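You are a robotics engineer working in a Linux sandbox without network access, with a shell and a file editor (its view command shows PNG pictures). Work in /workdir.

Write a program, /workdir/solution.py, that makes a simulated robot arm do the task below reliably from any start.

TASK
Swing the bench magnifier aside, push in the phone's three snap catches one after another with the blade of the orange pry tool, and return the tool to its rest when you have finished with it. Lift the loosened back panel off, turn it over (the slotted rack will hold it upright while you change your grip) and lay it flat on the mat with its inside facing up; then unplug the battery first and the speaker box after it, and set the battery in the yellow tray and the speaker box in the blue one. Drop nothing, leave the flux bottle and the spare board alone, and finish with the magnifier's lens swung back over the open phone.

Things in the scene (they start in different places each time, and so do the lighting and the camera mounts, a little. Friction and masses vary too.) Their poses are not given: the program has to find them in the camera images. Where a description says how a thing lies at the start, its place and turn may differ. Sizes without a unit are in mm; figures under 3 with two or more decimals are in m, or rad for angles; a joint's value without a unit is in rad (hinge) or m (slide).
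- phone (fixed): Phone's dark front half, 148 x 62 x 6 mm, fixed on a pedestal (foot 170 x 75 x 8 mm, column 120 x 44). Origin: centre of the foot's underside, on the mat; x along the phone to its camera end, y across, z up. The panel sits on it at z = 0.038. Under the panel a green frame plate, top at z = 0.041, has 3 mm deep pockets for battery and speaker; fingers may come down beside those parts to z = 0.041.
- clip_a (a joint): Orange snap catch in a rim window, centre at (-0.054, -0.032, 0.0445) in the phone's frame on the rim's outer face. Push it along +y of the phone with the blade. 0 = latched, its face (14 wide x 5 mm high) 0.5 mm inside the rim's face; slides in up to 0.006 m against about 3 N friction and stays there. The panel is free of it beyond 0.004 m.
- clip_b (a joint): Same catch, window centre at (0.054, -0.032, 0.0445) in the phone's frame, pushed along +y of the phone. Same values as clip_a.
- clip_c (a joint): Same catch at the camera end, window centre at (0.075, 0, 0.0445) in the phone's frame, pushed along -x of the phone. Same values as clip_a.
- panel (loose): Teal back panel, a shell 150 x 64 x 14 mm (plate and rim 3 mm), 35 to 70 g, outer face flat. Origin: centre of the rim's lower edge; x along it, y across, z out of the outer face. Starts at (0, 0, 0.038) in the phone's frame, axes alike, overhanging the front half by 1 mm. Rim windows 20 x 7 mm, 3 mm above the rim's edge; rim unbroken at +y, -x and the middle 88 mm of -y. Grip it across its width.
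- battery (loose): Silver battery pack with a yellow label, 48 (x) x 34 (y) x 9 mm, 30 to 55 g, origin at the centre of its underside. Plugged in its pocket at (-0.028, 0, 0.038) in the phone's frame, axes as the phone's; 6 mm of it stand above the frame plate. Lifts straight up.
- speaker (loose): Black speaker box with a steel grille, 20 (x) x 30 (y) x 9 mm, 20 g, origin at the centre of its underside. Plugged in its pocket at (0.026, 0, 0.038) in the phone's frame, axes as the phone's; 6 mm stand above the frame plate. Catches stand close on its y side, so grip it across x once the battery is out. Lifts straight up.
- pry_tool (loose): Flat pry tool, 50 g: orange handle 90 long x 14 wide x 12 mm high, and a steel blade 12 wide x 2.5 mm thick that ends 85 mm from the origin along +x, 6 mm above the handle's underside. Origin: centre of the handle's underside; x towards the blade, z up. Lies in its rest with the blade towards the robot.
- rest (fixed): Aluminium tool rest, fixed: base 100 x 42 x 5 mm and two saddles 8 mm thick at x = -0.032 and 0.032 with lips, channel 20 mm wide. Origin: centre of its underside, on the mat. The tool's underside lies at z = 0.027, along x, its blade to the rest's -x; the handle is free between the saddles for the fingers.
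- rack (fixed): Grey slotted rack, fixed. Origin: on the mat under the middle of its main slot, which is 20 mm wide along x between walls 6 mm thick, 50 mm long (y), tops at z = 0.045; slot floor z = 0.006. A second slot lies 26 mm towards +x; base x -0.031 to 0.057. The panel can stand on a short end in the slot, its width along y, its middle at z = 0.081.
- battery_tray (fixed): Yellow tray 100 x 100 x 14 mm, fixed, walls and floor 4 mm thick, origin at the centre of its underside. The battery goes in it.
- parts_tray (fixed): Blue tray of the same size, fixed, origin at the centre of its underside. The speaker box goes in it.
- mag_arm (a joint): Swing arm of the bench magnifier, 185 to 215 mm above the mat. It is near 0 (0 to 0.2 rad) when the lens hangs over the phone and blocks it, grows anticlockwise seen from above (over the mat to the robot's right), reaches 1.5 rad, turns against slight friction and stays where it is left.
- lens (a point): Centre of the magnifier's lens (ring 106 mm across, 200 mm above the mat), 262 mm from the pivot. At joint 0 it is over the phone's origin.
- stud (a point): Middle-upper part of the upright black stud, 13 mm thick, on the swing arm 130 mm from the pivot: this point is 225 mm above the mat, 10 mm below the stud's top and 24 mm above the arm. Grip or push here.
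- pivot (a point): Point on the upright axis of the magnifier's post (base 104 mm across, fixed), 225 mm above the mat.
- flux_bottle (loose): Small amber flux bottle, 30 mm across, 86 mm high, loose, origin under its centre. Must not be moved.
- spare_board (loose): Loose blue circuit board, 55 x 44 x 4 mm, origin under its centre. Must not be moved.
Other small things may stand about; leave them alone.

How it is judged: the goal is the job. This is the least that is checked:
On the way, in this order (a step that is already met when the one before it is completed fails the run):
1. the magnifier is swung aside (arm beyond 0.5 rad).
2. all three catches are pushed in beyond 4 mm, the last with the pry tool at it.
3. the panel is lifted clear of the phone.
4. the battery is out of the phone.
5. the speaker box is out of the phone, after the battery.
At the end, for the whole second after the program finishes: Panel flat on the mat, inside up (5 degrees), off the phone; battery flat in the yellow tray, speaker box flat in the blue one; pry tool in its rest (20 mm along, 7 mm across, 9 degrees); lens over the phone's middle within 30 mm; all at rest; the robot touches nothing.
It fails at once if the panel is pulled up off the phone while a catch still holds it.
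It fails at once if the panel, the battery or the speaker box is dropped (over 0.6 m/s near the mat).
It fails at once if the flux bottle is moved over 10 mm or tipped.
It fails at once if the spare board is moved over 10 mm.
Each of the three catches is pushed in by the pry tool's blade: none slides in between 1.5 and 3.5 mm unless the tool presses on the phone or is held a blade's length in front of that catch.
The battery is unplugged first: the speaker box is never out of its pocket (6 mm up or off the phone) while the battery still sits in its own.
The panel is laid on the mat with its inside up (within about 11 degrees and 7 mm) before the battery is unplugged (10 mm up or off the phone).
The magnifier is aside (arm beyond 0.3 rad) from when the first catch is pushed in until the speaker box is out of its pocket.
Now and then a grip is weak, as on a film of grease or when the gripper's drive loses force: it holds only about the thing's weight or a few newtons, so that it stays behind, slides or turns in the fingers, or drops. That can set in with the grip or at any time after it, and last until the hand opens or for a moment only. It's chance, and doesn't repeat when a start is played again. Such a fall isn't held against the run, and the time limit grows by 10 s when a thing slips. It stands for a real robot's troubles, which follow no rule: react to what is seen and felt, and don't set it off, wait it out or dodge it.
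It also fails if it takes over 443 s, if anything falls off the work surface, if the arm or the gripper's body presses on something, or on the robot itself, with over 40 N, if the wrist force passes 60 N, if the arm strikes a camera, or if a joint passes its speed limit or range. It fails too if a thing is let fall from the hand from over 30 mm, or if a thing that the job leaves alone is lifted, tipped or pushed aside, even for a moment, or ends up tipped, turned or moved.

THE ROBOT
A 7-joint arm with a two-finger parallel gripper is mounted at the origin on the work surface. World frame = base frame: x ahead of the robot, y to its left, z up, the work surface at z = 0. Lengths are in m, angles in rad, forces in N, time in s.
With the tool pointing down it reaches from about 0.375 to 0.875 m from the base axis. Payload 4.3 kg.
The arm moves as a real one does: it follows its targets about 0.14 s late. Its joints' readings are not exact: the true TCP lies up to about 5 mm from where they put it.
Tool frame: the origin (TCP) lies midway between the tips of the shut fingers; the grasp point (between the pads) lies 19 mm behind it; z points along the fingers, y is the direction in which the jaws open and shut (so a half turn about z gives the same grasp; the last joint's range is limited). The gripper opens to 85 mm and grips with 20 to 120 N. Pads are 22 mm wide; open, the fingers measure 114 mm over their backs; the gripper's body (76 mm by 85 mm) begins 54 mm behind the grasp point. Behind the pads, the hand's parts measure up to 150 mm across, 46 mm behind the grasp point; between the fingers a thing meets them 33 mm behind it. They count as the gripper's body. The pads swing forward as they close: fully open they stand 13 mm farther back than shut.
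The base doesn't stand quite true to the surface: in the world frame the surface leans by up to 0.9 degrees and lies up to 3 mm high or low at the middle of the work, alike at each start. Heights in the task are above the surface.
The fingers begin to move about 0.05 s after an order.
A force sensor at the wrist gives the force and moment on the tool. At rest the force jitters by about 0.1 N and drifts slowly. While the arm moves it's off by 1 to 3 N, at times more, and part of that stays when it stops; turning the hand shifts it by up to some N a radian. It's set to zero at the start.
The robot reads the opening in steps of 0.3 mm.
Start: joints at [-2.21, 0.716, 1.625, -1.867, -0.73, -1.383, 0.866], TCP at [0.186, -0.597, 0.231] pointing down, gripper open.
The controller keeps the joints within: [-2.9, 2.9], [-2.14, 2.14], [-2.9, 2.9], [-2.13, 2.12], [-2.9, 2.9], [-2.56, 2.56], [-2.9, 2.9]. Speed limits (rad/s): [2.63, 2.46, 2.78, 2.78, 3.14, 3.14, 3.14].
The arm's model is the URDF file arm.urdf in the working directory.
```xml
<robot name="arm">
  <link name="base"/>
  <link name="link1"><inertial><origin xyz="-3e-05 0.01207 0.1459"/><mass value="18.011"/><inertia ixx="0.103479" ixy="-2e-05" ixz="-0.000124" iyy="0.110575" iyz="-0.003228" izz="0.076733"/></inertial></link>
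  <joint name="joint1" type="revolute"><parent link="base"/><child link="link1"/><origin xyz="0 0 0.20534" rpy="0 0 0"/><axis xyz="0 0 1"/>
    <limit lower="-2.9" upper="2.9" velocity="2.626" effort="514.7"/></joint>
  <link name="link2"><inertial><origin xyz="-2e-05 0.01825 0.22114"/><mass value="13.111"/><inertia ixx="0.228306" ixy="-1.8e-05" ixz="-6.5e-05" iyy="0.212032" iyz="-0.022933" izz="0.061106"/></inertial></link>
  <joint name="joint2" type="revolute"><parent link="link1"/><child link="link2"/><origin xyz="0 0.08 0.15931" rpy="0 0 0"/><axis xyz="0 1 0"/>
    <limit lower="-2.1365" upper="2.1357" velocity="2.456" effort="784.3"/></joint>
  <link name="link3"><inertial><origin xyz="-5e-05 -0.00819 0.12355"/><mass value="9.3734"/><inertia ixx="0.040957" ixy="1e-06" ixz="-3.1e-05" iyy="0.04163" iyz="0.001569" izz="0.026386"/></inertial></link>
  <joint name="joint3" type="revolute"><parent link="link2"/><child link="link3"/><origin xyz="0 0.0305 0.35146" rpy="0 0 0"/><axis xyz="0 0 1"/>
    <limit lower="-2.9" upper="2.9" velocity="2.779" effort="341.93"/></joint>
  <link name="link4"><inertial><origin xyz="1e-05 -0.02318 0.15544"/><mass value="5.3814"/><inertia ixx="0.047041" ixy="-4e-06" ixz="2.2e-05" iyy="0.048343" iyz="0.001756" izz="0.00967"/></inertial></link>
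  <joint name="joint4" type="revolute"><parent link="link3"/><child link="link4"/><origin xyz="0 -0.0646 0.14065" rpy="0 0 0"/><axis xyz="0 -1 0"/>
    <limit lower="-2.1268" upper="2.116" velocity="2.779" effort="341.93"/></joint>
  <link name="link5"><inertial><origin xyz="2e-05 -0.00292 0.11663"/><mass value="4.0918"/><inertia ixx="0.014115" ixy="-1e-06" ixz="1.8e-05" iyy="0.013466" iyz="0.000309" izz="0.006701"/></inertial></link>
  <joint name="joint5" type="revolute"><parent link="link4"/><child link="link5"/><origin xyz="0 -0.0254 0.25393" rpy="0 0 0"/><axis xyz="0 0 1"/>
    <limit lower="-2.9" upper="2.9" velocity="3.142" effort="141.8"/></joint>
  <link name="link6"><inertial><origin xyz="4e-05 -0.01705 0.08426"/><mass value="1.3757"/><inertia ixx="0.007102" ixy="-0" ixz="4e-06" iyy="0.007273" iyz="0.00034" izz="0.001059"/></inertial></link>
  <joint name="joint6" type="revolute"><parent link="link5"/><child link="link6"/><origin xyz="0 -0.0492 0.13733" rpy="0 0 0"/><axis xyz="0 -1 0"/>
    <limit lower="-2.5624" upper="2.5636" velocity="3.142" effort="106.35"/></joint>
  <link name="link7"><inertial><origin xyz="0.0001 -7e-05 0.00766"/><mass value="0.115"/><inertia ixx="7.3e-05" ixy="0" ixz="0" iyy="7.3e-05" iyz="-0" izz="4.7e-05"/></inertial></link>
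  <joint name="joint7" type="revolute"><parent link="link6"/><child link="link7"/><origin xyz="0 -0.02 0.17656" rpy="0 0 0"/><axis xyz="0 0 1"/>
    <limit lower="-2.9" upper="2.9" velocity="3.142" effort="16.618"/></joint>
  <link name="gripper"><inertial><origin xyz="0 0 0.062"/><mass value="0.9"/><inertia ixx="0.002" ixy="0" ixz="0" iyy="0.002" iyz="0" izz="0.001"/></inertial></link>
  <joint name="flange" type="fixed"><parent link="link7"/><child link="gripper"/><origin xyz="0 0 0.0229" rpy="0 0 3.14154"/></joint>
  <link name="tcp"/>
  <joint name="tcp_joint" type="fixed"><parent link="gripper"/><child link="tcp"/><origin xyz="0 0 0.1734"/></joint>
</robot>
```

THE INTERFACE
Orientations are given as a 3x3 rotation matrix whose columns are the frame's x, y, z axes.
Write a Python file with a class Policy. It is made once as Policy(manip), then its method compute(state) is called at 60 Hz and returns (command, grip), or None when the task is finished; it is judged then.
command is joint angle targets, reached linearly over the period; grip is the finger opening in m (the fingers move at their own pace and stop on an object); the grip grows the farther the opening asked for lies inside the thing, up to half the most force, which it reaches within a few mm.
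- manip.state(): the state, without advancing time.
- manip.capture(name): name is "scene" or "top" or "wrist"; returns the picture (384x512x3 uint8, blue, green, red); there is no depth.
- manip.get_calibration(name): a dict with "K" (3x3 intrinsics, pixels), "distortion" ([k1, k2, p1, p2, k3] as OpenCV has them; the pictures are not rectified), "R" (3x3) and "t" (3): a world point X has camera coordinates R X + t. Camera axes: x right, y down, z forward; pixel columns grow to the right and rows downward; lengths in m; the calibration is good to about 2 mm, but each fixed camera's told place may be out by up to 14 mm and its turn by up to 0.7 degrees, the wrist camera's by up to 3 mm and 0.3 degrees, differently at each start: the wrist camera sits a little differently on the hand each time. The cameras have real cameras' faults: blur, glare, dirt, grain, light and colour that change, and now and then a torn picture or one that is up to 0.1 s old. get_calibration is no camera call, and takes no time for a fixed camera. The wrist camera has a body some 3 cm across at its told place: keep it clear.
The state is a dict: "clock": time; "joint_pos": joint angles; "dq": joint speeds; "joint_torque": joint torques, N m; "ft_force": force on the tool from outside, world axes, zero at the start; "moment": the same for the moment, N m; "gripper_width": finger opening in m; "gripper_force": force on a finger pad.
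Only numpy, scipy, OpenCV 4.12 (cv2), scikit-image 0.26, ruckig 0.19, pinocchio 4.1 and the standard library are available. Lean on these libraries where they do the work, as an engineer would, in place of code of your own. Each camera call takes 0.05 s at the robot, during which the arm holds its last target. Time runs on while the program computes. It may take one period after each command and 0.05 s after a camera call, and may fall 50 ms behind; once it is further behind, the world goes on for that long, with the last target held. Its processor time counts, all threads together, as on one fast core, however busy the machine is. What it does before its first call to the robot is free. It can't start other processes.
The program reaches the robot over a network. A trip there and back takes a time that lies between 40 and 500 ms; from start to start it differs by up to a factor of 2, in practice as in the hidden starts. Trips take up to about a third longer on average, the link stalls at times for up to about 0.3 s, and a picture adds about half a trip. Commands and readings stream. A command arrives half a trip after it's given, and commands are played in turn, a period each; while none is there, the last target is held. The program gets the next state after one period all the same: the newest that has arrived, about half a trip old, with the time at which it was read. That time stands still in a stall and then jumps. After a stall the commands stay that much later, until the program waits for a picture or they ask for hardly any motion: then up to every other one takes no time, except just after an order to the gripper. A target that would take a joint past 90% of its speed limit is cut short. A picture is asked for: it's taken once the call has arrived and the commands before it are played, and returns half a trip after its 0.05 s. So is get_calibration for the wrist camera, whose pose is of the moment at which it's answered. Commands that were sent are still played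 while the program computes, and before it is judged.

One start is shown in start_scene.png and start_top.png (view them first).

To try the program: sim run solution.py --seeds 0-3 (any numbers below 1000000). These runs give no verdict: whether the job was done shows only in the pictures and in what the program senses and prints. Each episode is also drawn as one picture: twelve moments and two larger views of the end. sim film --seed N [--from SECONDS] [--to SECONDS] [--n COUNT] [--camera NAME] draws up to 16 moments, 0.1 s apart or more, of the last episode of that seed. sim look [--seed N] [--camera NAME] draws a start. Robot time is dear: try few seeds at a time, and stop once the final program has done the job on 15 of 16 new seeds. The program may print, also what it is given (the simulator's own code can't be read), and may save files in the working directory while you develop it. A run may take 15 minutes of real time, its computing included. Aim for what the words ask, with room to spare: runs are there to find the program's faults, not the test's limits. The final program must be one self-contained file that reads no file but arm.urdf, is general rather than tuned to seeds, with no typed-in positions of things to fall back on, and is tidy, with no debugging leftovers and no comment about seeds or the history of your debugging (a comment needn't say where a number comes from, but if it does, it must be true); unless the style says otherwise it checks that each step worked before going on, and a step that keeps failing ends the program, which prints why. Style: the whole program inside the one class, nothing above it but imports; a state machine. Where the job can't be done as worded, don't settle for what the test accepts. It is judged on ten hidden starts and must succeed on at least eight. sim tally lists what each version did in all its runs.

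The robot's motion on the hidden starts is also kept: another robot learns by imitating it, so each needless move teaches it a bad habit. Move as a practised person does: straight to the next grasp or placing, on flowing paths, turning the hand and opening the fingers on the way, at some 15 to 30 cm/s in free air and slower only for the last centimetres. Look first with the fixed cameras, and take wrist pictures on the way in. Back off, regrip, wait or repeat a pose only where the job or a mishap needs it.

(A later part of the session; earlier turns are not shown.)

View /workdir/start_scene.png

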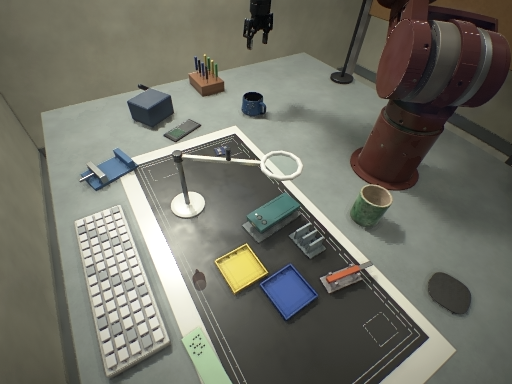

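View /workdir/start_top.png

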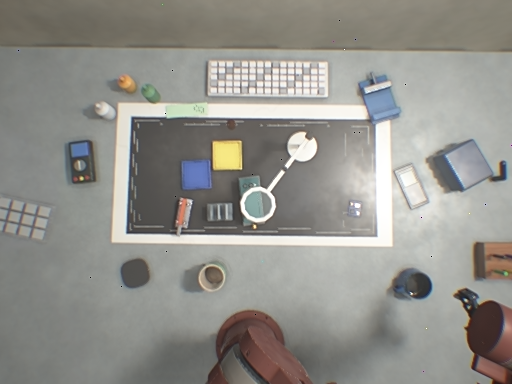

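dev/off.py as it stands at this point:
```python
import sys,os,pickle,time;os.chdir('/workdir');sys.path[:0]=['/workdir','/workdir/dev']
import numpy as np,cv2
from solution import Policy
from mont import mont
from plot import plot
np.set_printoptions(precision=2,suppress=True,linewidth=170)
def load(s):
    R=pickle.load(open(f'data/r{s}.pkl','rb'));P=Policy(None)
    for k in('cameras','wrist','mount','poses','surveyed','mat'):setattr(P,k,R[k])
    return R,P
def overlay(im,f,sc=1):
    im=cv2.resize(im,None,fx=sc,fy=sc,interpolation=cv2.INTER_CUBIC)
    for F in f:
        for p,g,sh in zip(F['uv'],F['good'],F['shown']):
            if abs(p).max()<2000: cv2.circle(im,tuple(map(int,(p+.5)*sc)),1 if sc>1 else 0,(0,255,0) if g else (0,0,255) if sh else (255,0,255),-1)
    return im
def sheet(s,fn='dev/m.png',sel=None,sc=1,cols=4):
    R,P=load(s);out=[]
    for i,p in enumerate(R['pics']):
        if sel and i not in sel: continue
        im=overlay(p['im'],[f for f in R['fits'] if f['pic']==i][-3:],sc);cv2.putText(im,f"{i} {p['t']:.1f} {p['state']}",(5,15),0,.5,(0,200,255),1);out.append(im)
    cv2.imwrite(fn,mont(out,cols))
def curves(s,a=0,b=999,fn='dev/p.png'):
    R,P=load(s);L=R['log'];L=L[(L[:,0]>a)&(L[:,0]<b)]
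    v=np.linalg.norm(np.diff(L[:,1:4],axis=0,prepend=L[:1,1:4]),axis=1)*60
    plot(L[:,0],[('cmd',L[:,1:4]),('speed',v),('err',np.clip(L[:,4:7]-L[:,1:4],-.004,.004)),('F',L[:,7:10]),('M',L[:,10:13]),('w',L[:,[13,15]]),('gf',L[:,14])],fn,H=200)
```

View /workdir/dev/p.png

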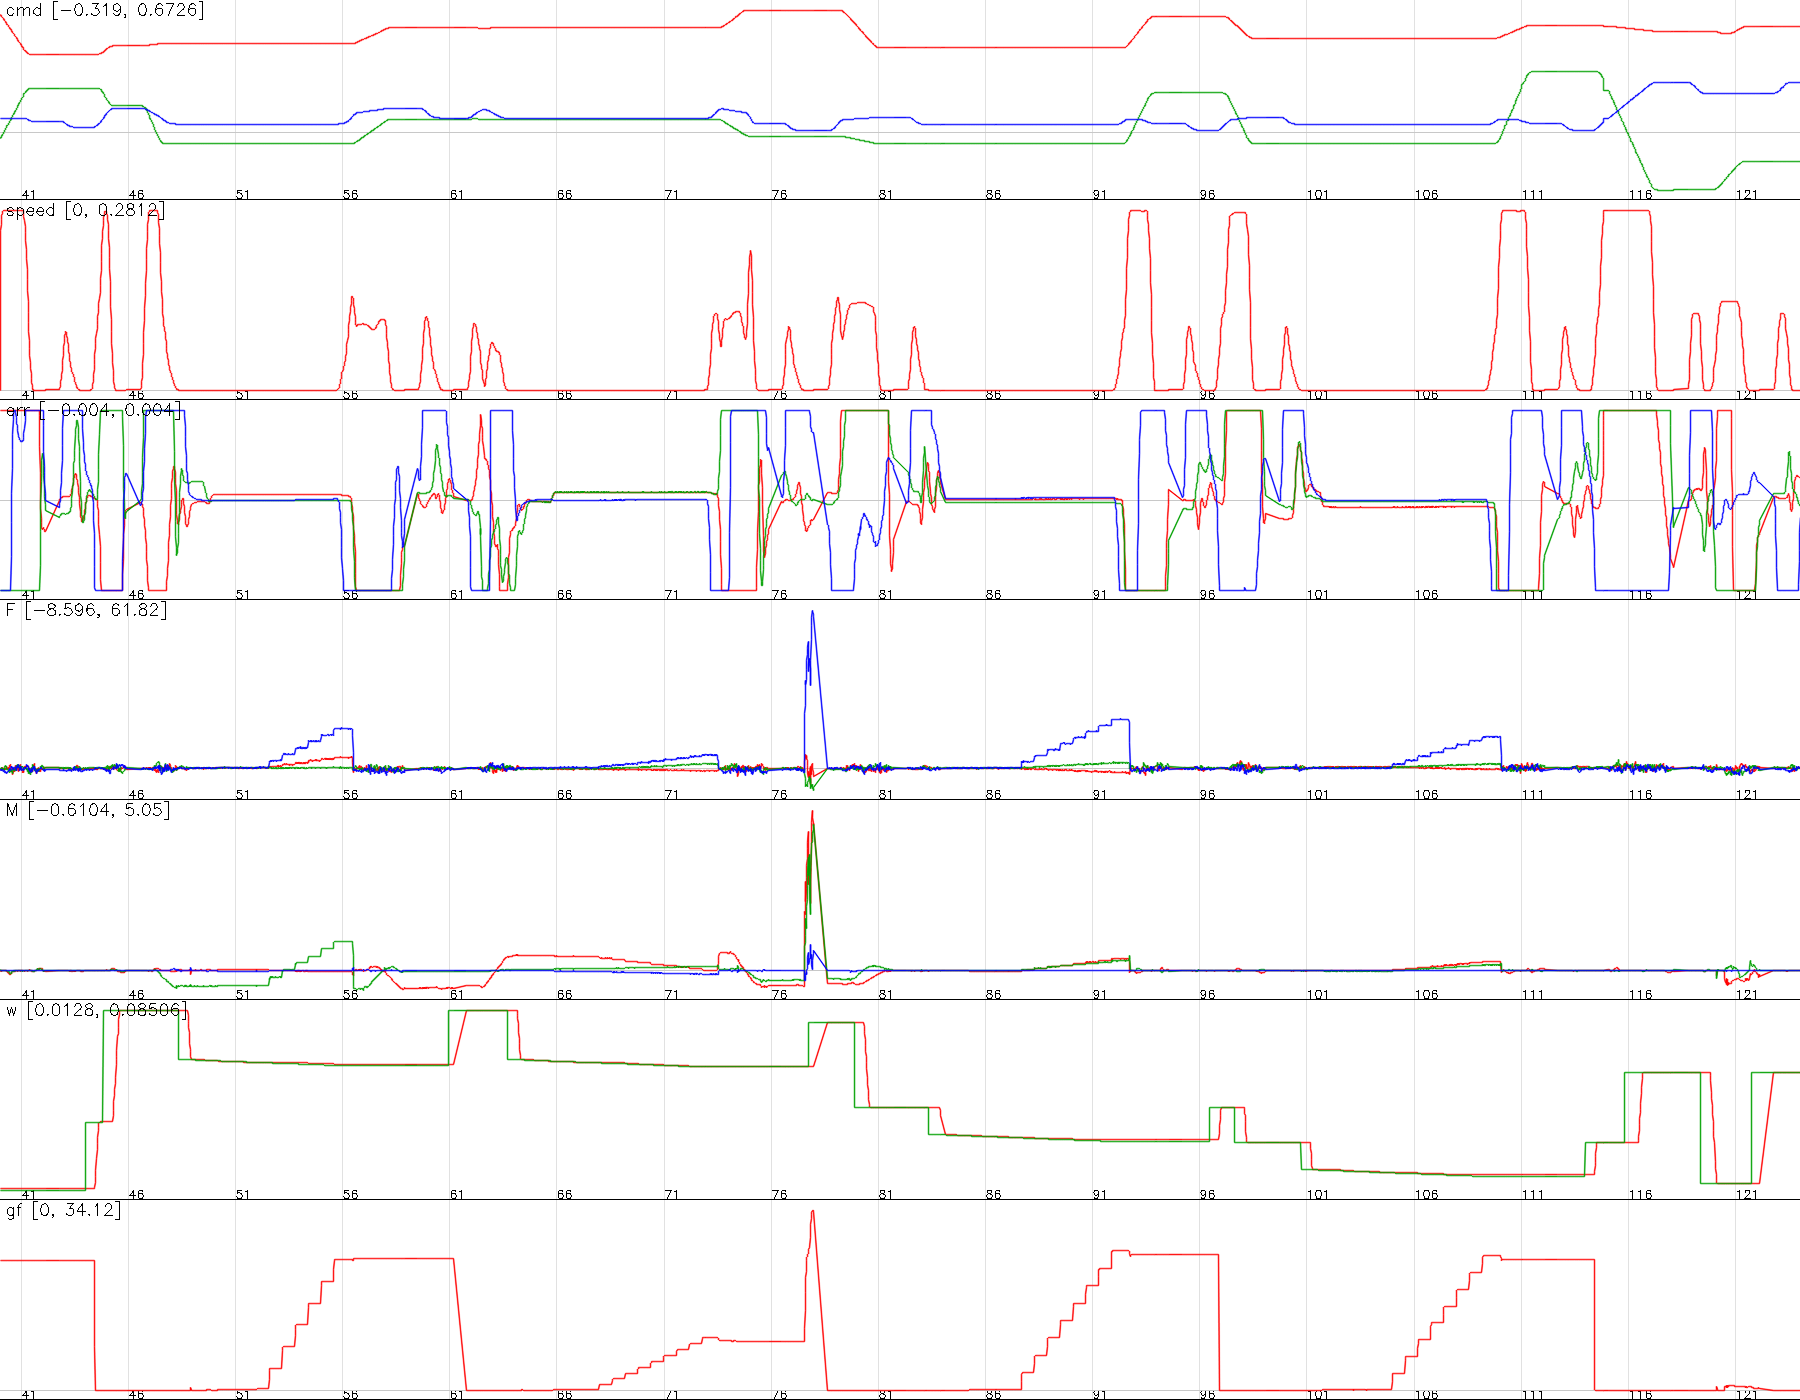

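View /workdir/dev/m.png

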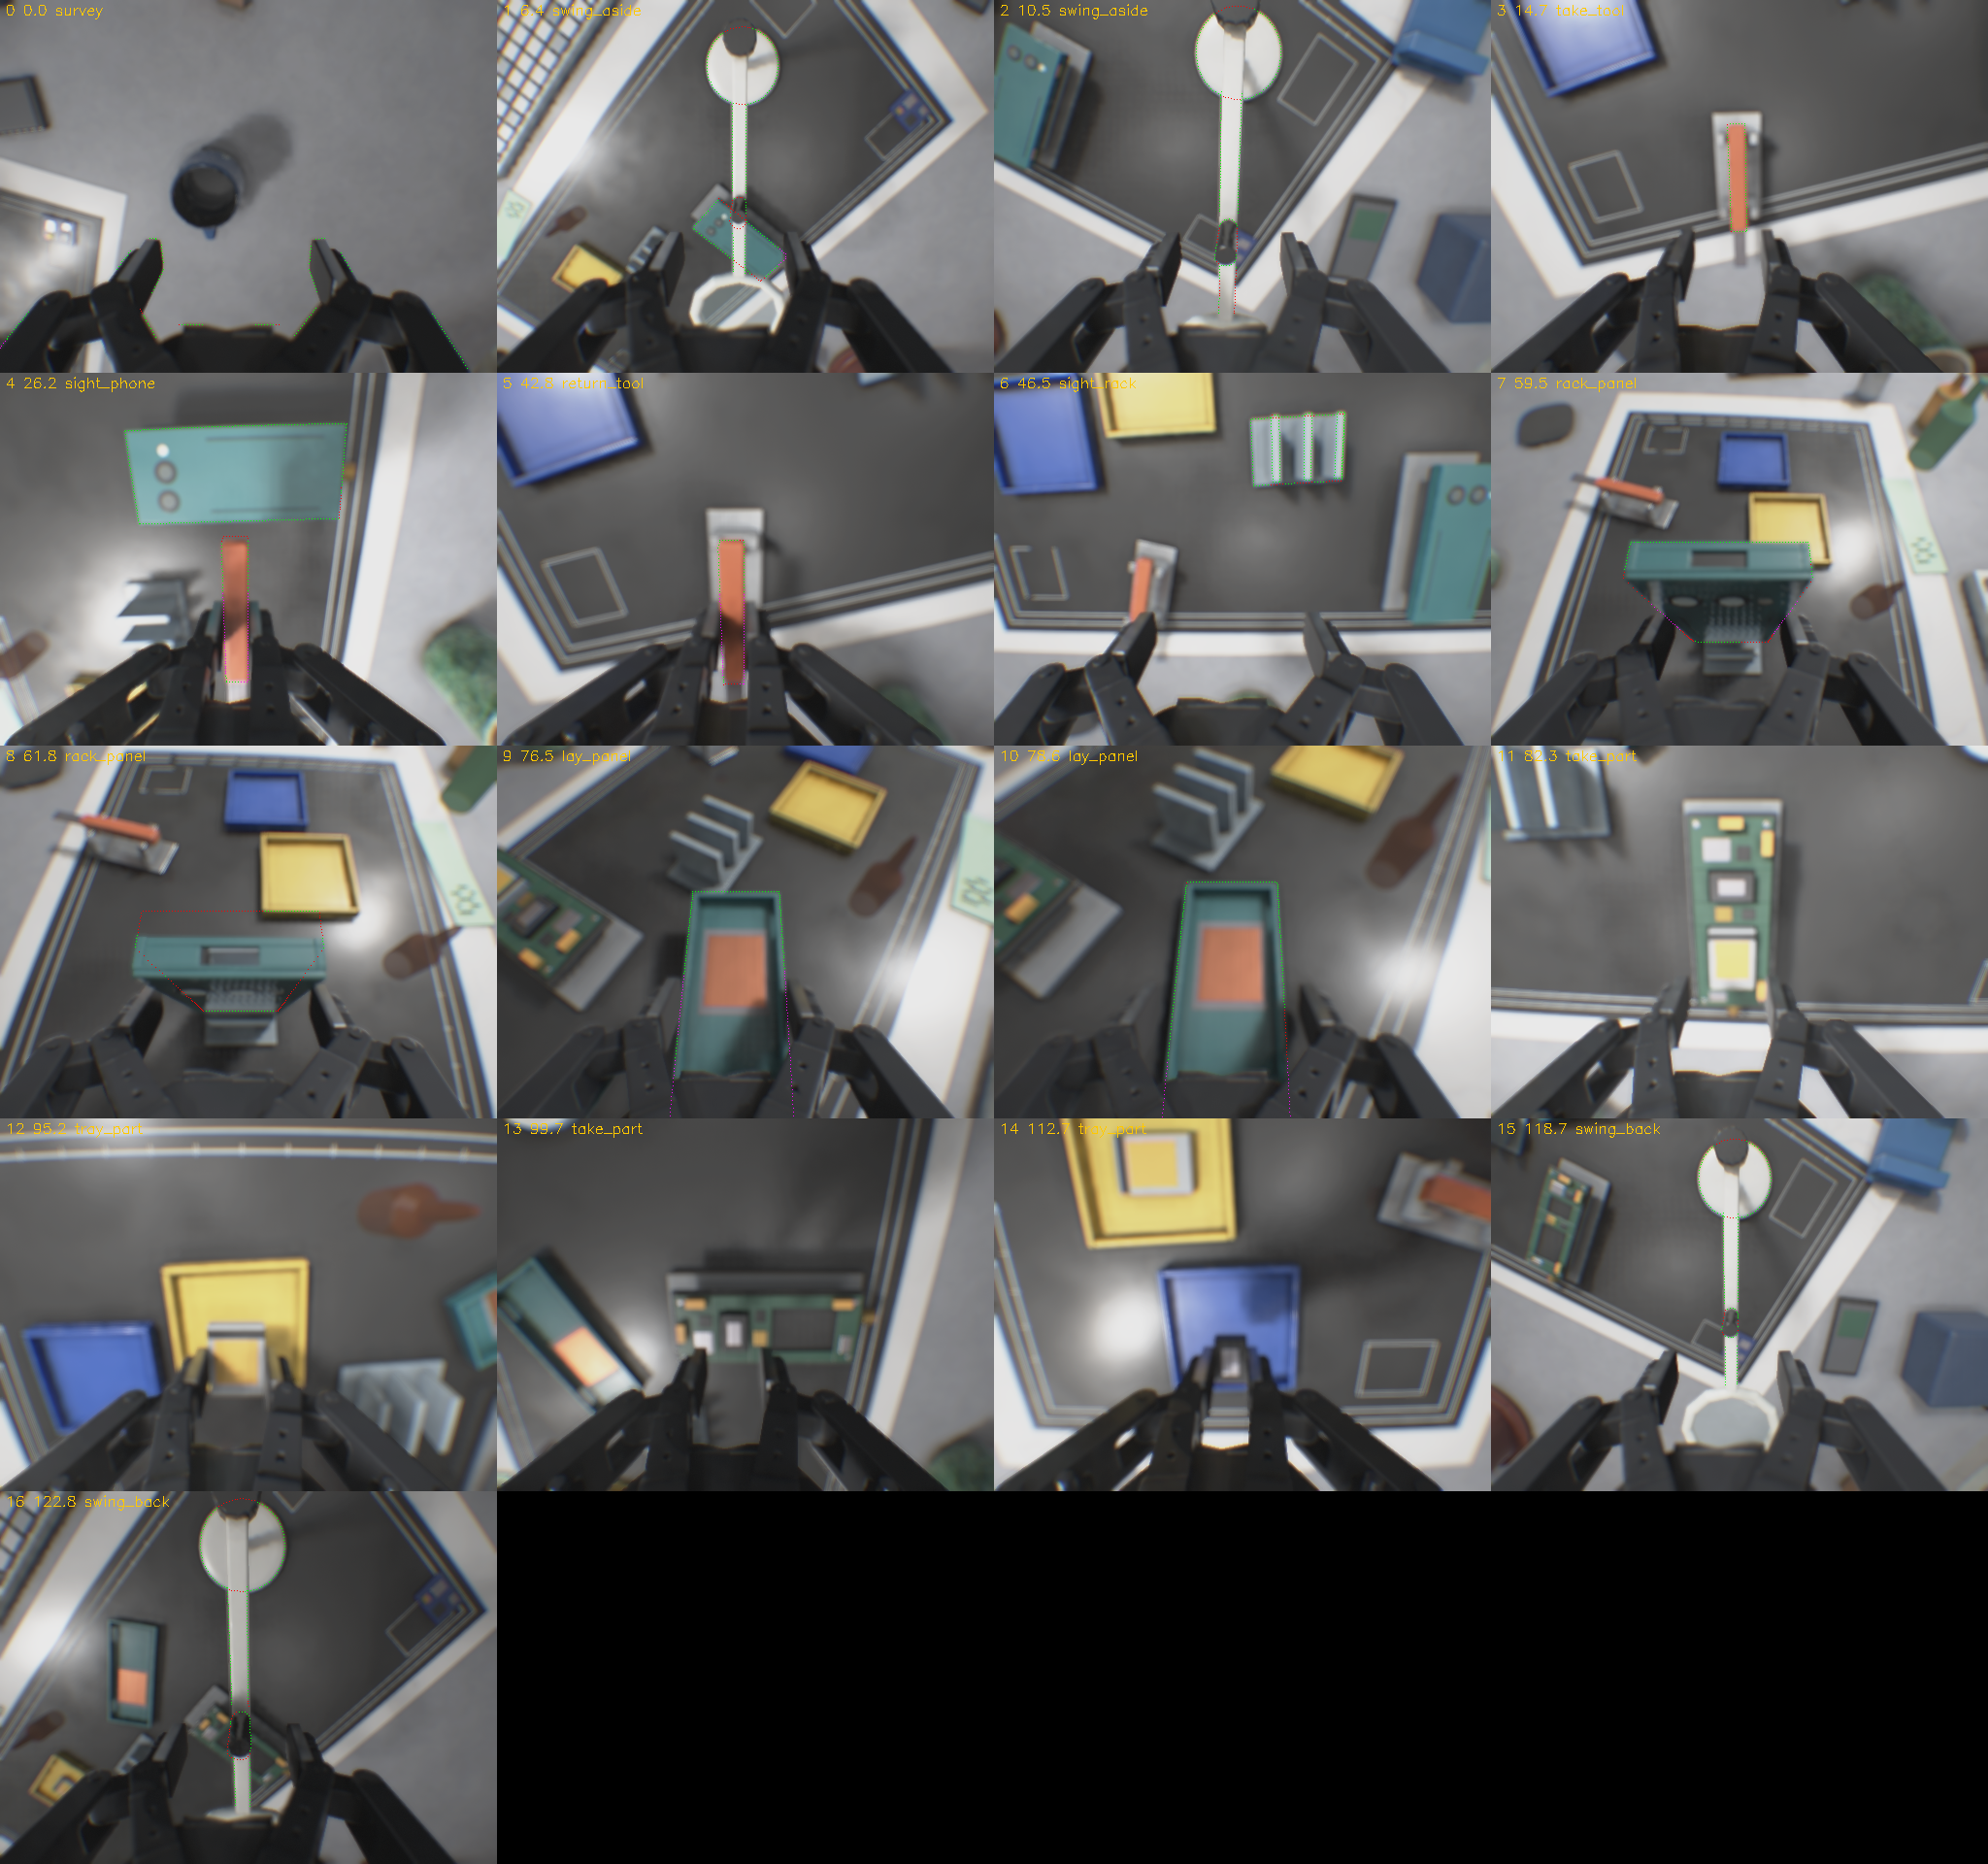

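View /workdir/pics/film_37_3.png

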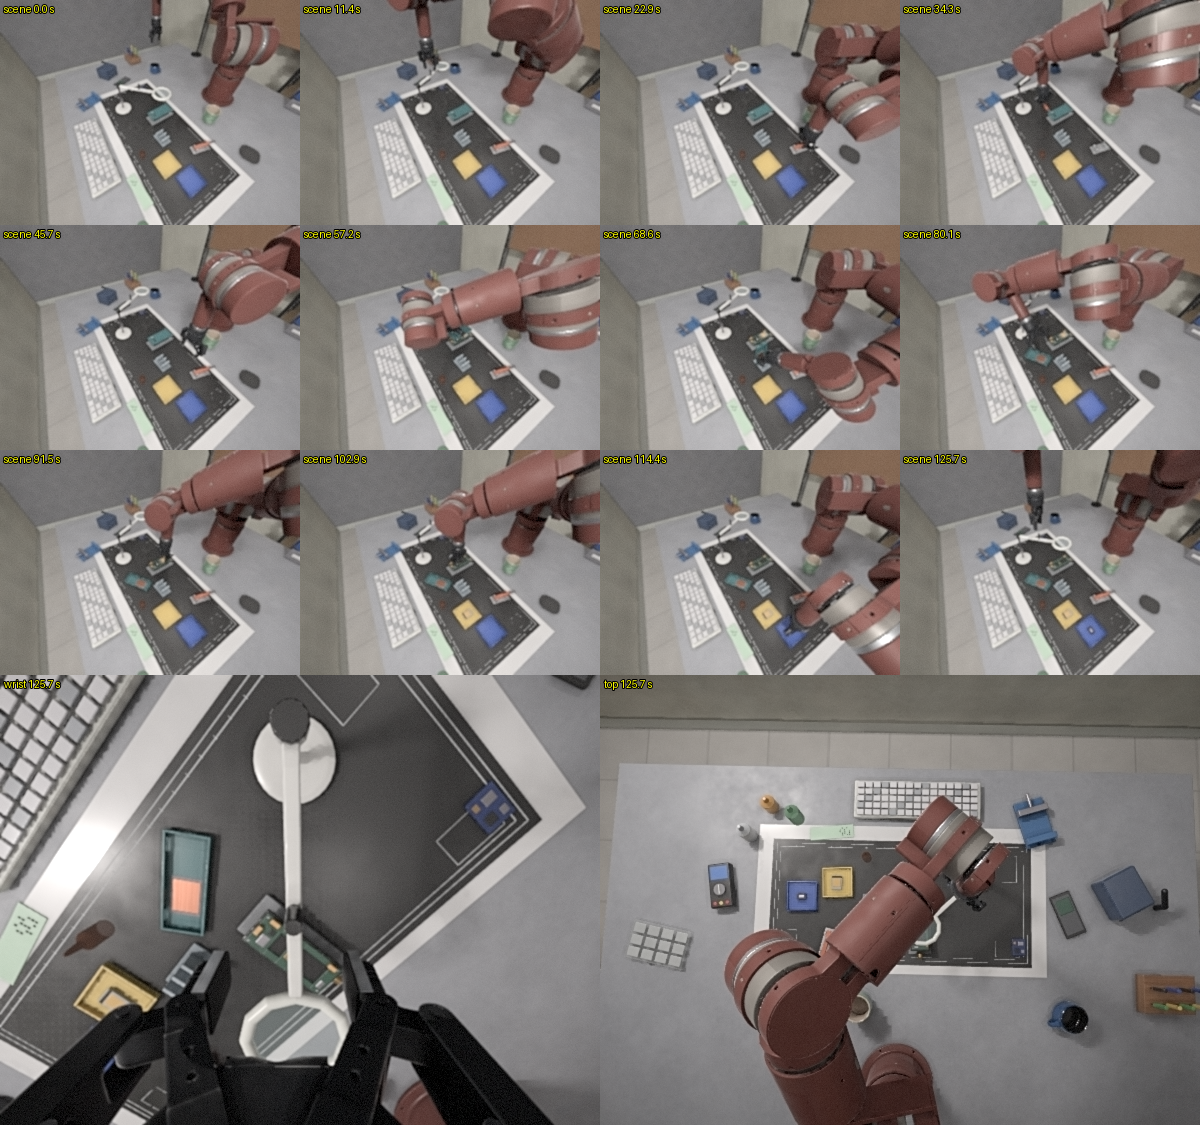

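```bash
cd /workdir/dev; python -c "
from off import *
curves(3,27,40)
R,P=load(3);out=[]
for i in(7,8,11,13):
    p=R['pics'][i];im=p['im']
    out.append(cv2.resize(im[40:340,120:380],None,fx=2.,fy=2.,interpolation=cv2.INTER_CUBIC))
cv2.imwrite('dev/m.png',mont(out,4))
L=R['log'];ph=R['pics'][5]['poses']['phone'];ih=R['pics'][5]['in_hand']
for (x,y,d),(a,b) in zip(P.CATCHES,((28.4,30),(32.3,33.8),(37,38.6))):
    W=np.linalg.inv(ph@P.frame(x,y,.0445,d));l=L[(L[:,0]>a)&(L[:,0]<b)][::5]
    tip=np.array([(W@P.hand_pose(q)@ih@P.frame(*P.BLADE_TIP))[:3,3] for q in l[:,16:23]])
    print(np.c_[l[:,0],tip*1e3,(tip+(l[:,4:7]-l[:,1:4])@W[:3,:3].T)*1e3,l[:,7:10]@W[:3,:3].T,l[:,10:13]@W[:3,:3].T])
"
```

View /workdir/dev/m.png

```text
[[28.42  2.33 -0.03 -0.   -0.93 -0.22 -0.04  0.12 -0.37 -0.77  0.01  0.    0.  ]
 [28.51  3.   -0.02 -0.   -0.64 -0.44  0.14  0.33 -0.37 -0.82  0.    0.01 -0.  ]
 [28.58  3.67 -0.02 -0.   -0.52 -0.55  0.12 -0.14 -0.28 -1.18  0.    0.01  0.01]
 [28.67  4.33 -0.02 -0.   -0.11 -0.39  0.03 -0.31 -0.15 -1.04 -0.01  0.01  0.  ]
 [28.75  4.99 -0.01 -0.    0.54 -0.09 -0.08 -1.47 -0.63 -1.16 -0.03  0.34 -0.01]
 [28.82  5.6  -0.01 -0.    0.94  0.03 -0.16 -2.85 -0.52 -0.77 -0.08  0.55 -0.03]
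 [28.89  6.04 -0.   -0.    1.47  0.08 -0.2  -2.91 -0.73 -0.71 -0.08  0.55 -0.03]
 [29.    6.25 -0.   -0.    2.35  0.01  0.02 -3.27 -0.43 -1.26 -0.02  0.61 -0.  ]
 [29.09  6.3  -0.    0.    3.22 -0.01  0.13 -3.49 -0.16 -1.39  0.01  0.64  0.01]
 [29.17  6.3   0.    0.    3.94  0.01  0.16 -3.09 -0.26 -1.63 -0.01  0.64 -0.01]
 [29.25  6.3   0.    0.    4.7   0.02  0.15 -2.61 -0.18 -1.44 -0.02  0.62 -0.02]
 [29.34  6.3   0.    0.    5.15 -0.02  0.13 -3.6   0.16 -1.04  0.04  0.62  0.01]
 [29.41  6.3   0.    0.    5.57 -0.    0.11 -3.28 -0.25 -0.82 -0.02  0.62 -0.  ]
 [29.5   6.3   0.    0.    6.01 -0.01  0.11 -3.08  0.02 -1.25  0.    0.6  -0.  ]
 [29.58  6.3   0.    0.    6.14 -0.01  0.11 -3.1  -0.33 -1.2   0.01  0.6   0.  ]
 [29.67  6.3   0.    0.    6.14 -0.01  0.11 -3.1  -0.28 -1.2   0.02  0.59  0.02]
 [29.75  6.3   0.    0.    6.14 -0.01  0.11 -3.09 -0.36 -1.03  0.03  0.59  0.02]
 [29.83  6.3   0.    0.    6.15 -0.01  0.11 -3.03 -0.06 -1.28  0.03  0.6   0.02]
 [29.89  6.3   0.    0.    6.14 -0.01  0.11 -3.11 -0.04 -1.1   0.03  0.6   0.02]
 [29.98  6.3   0.    0.    6.14 -0.01  0.11 -3.    0.08 -1.09  0.03  0.6   0.02]]
[[32.32  2.52 -0.02  0.   -1.13  0.36 -0.08 -0.26  0.03 -1.03  0.01  0.    0.  ]
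 [32.4   3.19 -0.02  0.   -0.62  0.14  0.25 -0.5   0.37 -0.91  0.    0.01  0.  ]
 [32.48  3.85 -0.02  0.   -0.3   0.13  0.31 -0.64  0.23 -0.6   0.    0.01 -0.  ]
 [32.55  4.52 -0.01  0.    0.14  0.34  0.24 -0.57  0.37 -1.19  0.    0.01 -0.  ]
 [32.64  5.17 -0.01  0.    0.91  0.66  0.11 -0.45 -0.12 -0.74  0.    0.01 -0.  ]
 [32.73  5.74 -0.    0.    1.66  0.86  0.01 -3.4  -0.64 -0.47 -0.1   0.56 -0.04]
 [32.83  6.12 -0.    0.    2.57  0.88  0.05 -3.39 -0.29 -0.44 -0.09  0.59 -0.04]
 [32.9   6.27 -0.    0.    3.15  0.78  0.17 -3.66 -0.27 -0.9  -0.01  0.6  -0.  ]
 [32.98  6.3   0.    0.    3.49  0.57  0.25 -3.44  0.52 -1.12  0.11  0.6   0.05]
 [33.07  6.3   0.    0.    4.06  0.57  0.26 -3.01  0.13 -0.65  0.06  0.6   0.02]
 [33.15  6.3   0.    0.    4.66  0.58  0.24 -3.29  0.35 -0.7   0.07  0.58  0.02]
 [33.23  6.3   0.    0.    5.19  0.56  0.22 -3.25  0.32 -0.57  0.09  0.58  0.04]
 [33.32  6.3   0.    0.    5.62  0.56  0.22 -3.39  0.21 -0.33  0.09  0.56  0.04]
 [33.4   6.3   0.    0.    5.93  0.46  0.2  -3.39  0.54 -0.74  0.11  0.57  0.05]
 [33.48  6.3   0.    0.    6.13  0.2   0.15 -3.35  0.81 -0.85  0.1   0.57  0.05]
 [33.58  6.3   0.    0.    6.15  0.13  0.13 -3.09  0.35 -0.8   0.1   0.54  0.04]
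 [33.65  6.3   0.    0.    6.15  0.13  0.14 -3.07  0.4  -0.86  0.1   0.52  0.04]
 [33.73  6.3   0.    0.    6.15  0.12  0.14 -2.88  0.67 -0.73  0.1   0.53  0.04]]
[[37.02  0.85  0.01 -0.   -4.13  0.46 -0.53  0.32  0.25 -0.98  0.01 -0.02  0.  ]
 [37.1   1.51  0.01 -0.   -1.63  0.39 -0.76 -0.13  0.21 -0.74  0.01 -0.02  0.  ]
 [37.17  2.18  0.01 -0.   -1.37 -0.09 -0.29 -0.27 -0.1  -0.94  0.   -0.01  0.  ]
 [37.27  2.85  0.01 -0.   -1.82 -0.66  0.42 -0.01 -0.09 -0.48  0.    0.01 -0.  ]
 [37.36  3.52  0.01 -0.   -1.46 -0.63  0.37 -0.62  0.19 -0.14  0.01  0.01  0.  ]
 [37.43  4.19  0.   -0.   -0.53 -0.43  0.04 -0.33  0.53 -0.41  0.01 -0.    0.  ]
 [37.51  4.86  0.   -0.    0.53 -0.24 -0.29 -0.32  0.01 -0.48  0.   -0.01 -0.  ]
 [37.6   5.49  0.   -0.    1.29 -0.14 -0.43 -3.09  0.04 -0.4  -0.03  0.55 -0.01]
 [37.67  5.97  0.   -0.    1.59 -0.23 -0.33 -3.38  0.37 -0.63  0.08  0.57  0.02]
 [37.77  6.22  0.   -0.    2.27 -0.33 -0.19 -3.16  0.72 -1.17  0.11  0.6   0.05]
 [37.85  6.3   0.    0.    3.03 -0.35 -0.16 -2.98  0.97 -1.01  0.11  0.6   0.04]
 [37.93  6.3   0.    0.    3.82 -0.33 -0.21 -3.12  0.29 -1.15  0.12  0.59  0.04]
 [38.02  6.3   0.    0.    4.58 -0.31 -0.25 -3.01  0.77 -0.72  0.09  0.58  0.04]
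 [38.1   6.3   0.    0.    5.24 -0.18 -0.14 -2.56 -0.14 -1.36 -0.02  0.6  -0.01]
 [38.17  6.3   0.    0.    5.68 -0.11 -0.04 -2.75 -0.01 -1.77 -0.05  0.62 -0.02]
 [38.27  6.3   0.    0.    6.14 -0.08  0.02 -2.68  0.27 -1.53 -0.05  0.62 -0.02]
 [38.35  6.3   0.    0.    6.29 -0.07  0.03 -2.81 -0.15 -1.34 -0.05  0.62 -0.03]
 [38.44  6.3   0.    0.    6.29 -0.06  0.04 -2.66  0.23 -1.17 -0.04  0.57 -0.02]
 [38.52  6.3   0.    0.    6.29 -0.06  0.03 -2.69 -0.01 -1.17 -0.06  0.56 -0.04]]
```

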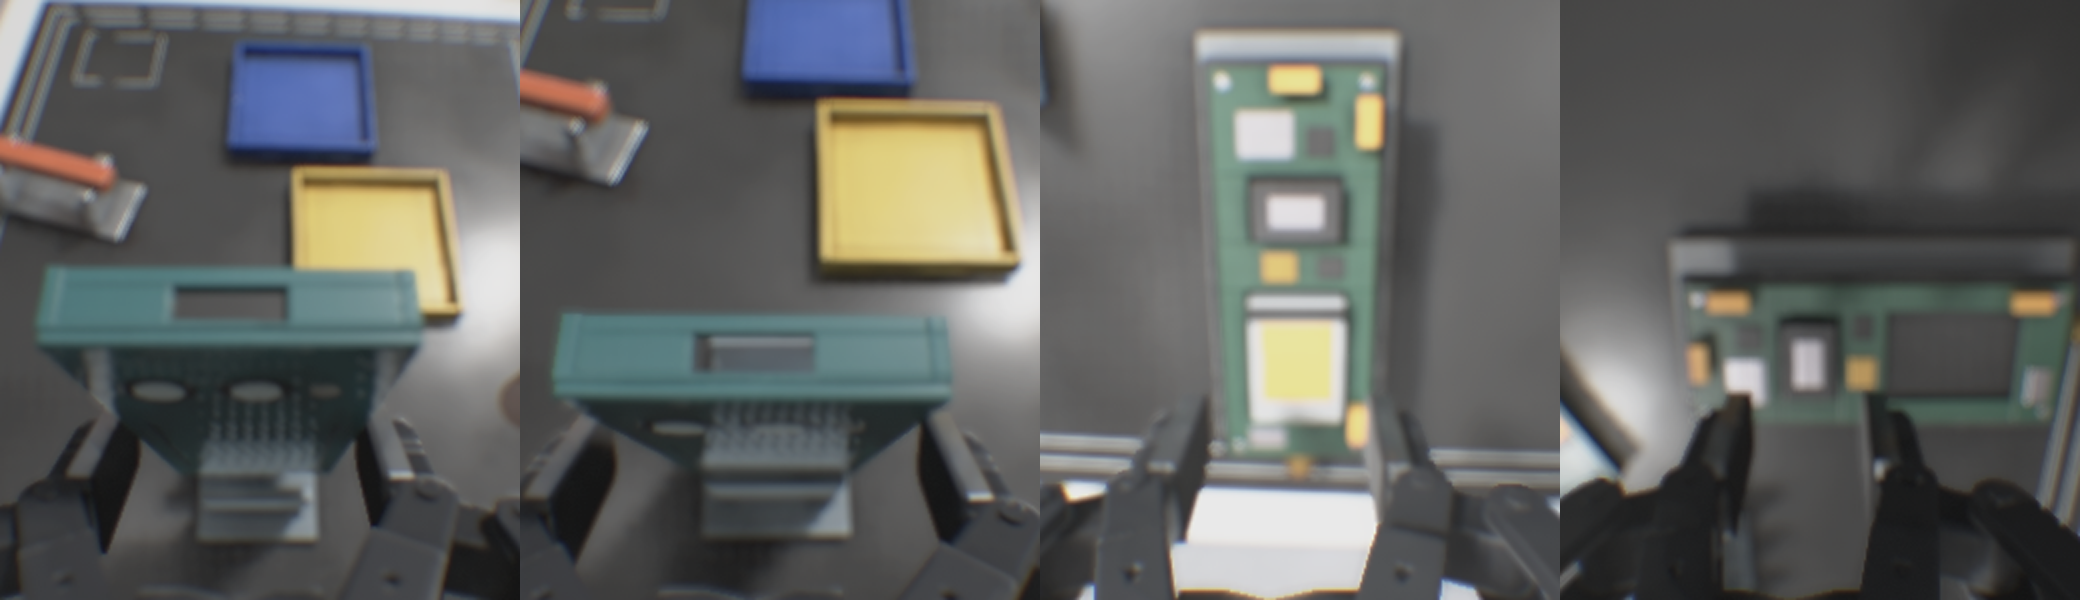

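```bash
cd /workdir; mkdir -p data/l; for s in $(seq 100 147); do for c in top scene; do f=$(sim look --seed $s --camera $c | awk '{print $2}'); mv $f data/l/${c}_$s.png; done; done; cd dev; python -c "
from off import *
cv2.imwrite('dev/m2.png',mont([cv2.imread(f'data/l/top_{s}.png')[95:265,105:405] for s in range(100,148)],6))
R,P=load(3);out=[]
def flat(i,T,z,a,b):
    p=R['pics'][i];v=P.make_view(p['im'],p['hand']);x,y=np.meshgrid(np.arange(-a,a,.125),np.arange(b,-b,-.125))
    im=cv2.remap(p['im'],np.float32(P.project(v,P.apply(T,np.stack([x,y,0*x+z],-1)/1e3))),None,cv2.INTER_CUBIC)
    for k in range(-a,a,10):cv2.line(im,((k+a)*8,0),((k+a)*8,2*b*8),(0,0,255) if k else (255,0,0))
    for k in range(-b,b,10):cv2.line(im,(0,(k+b)*8),(2*a*8,(k+b)*8),(0,0,255) if k else (255,0,0))
    return im
cv2.imwrite('dev/m.png',np.vstack([flat(11,R['poses']['phone'],47,90,40),flat(10,R['poses']['panel'],11,90,40)]))
"
```

View /workdir/dev/m.png

View /workdir/dev/m2.png

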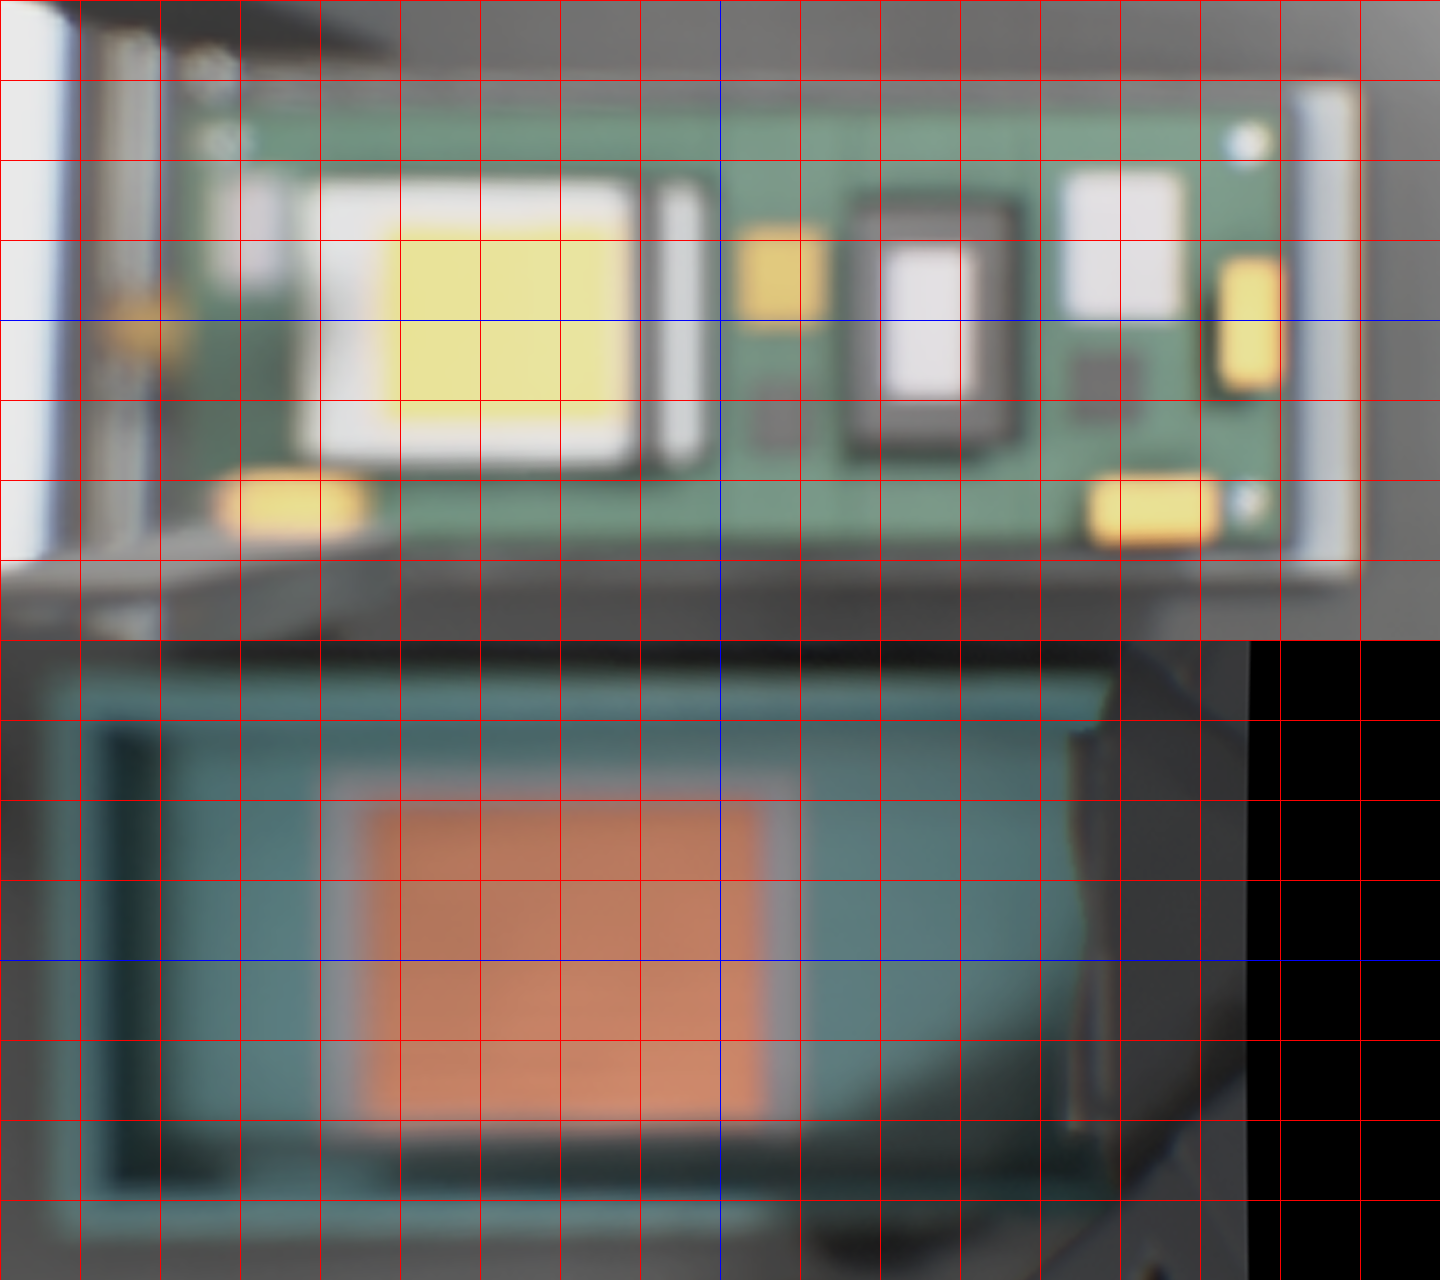

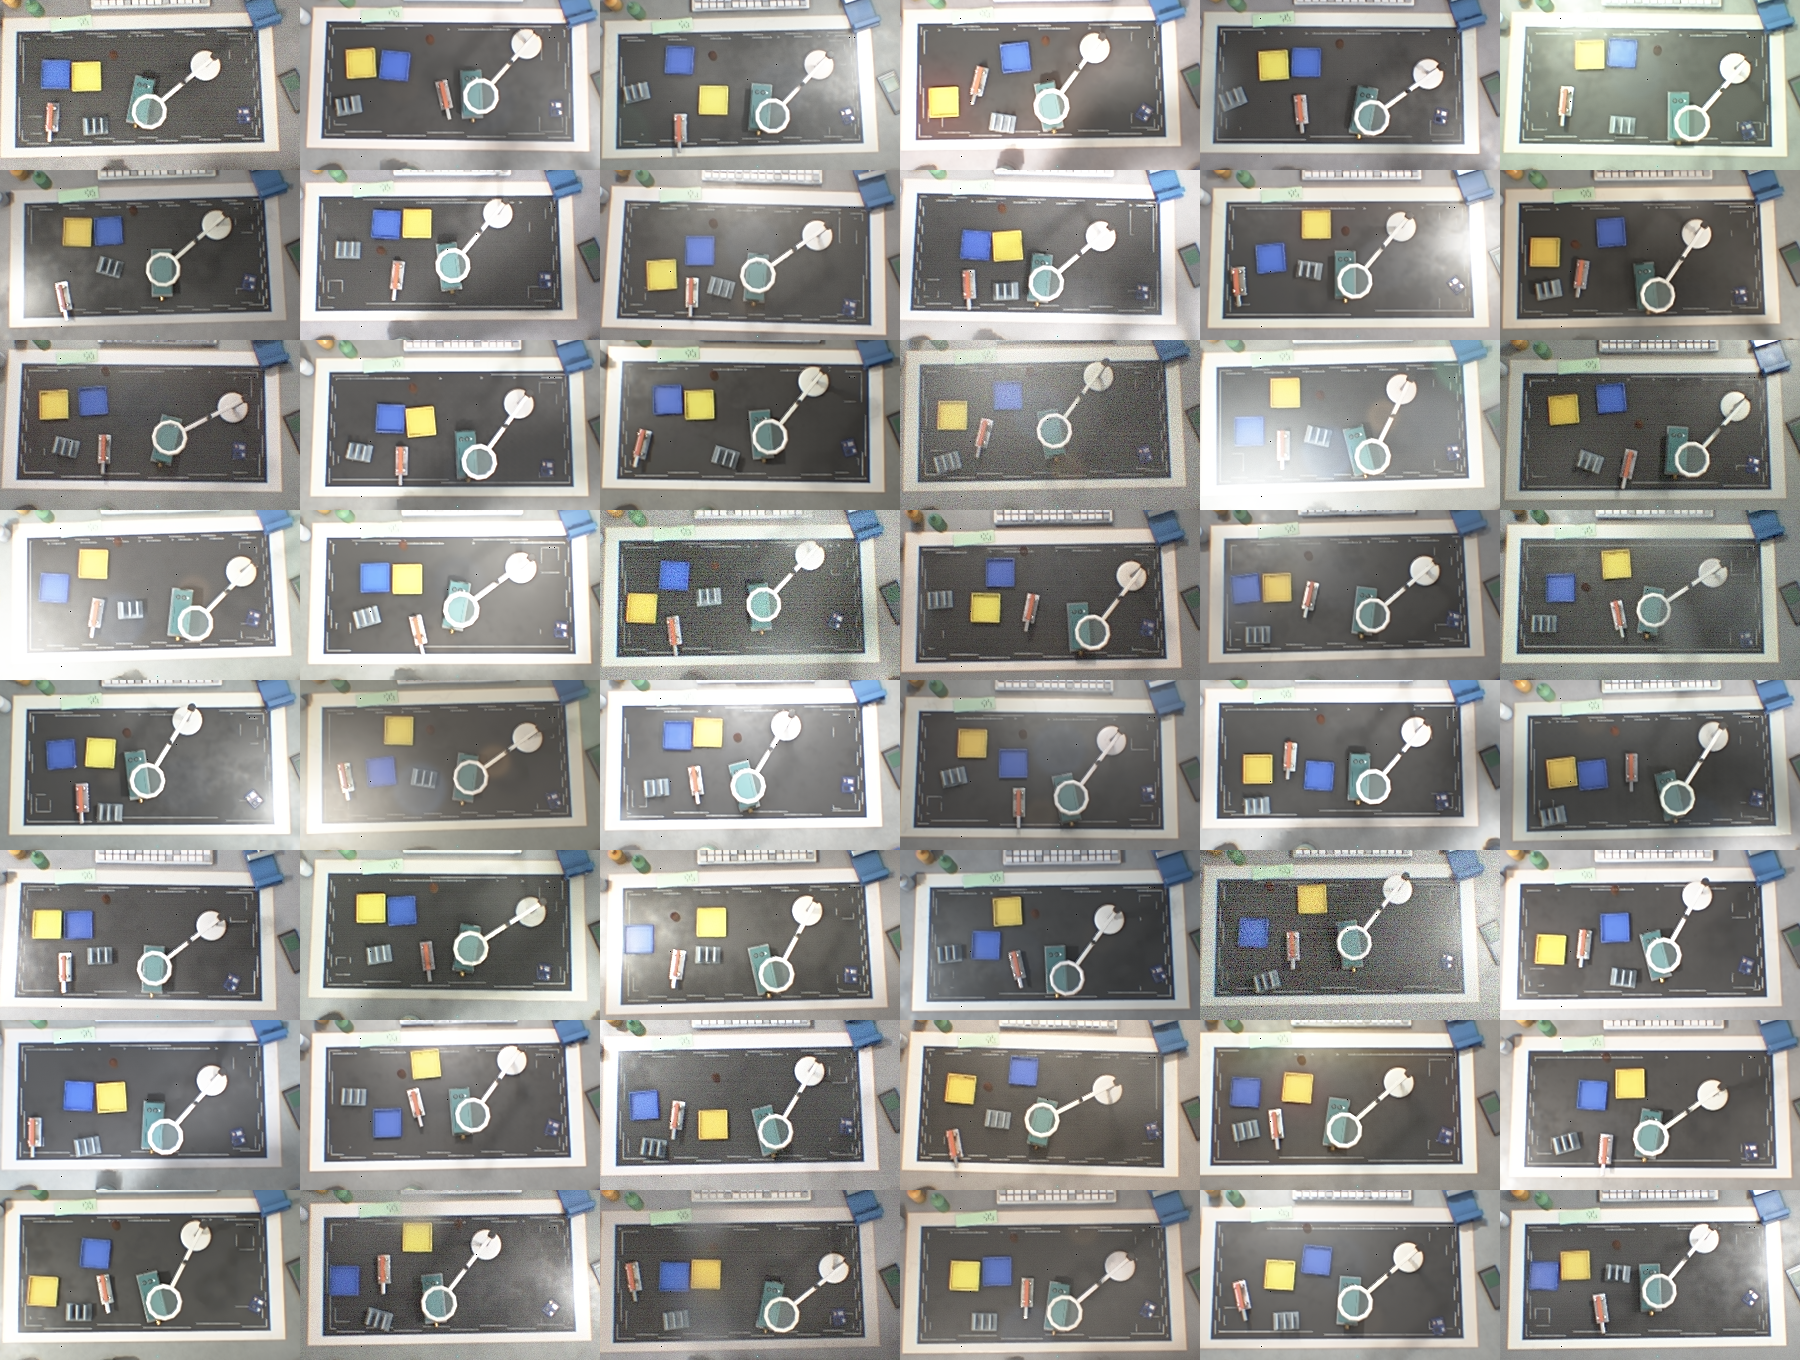

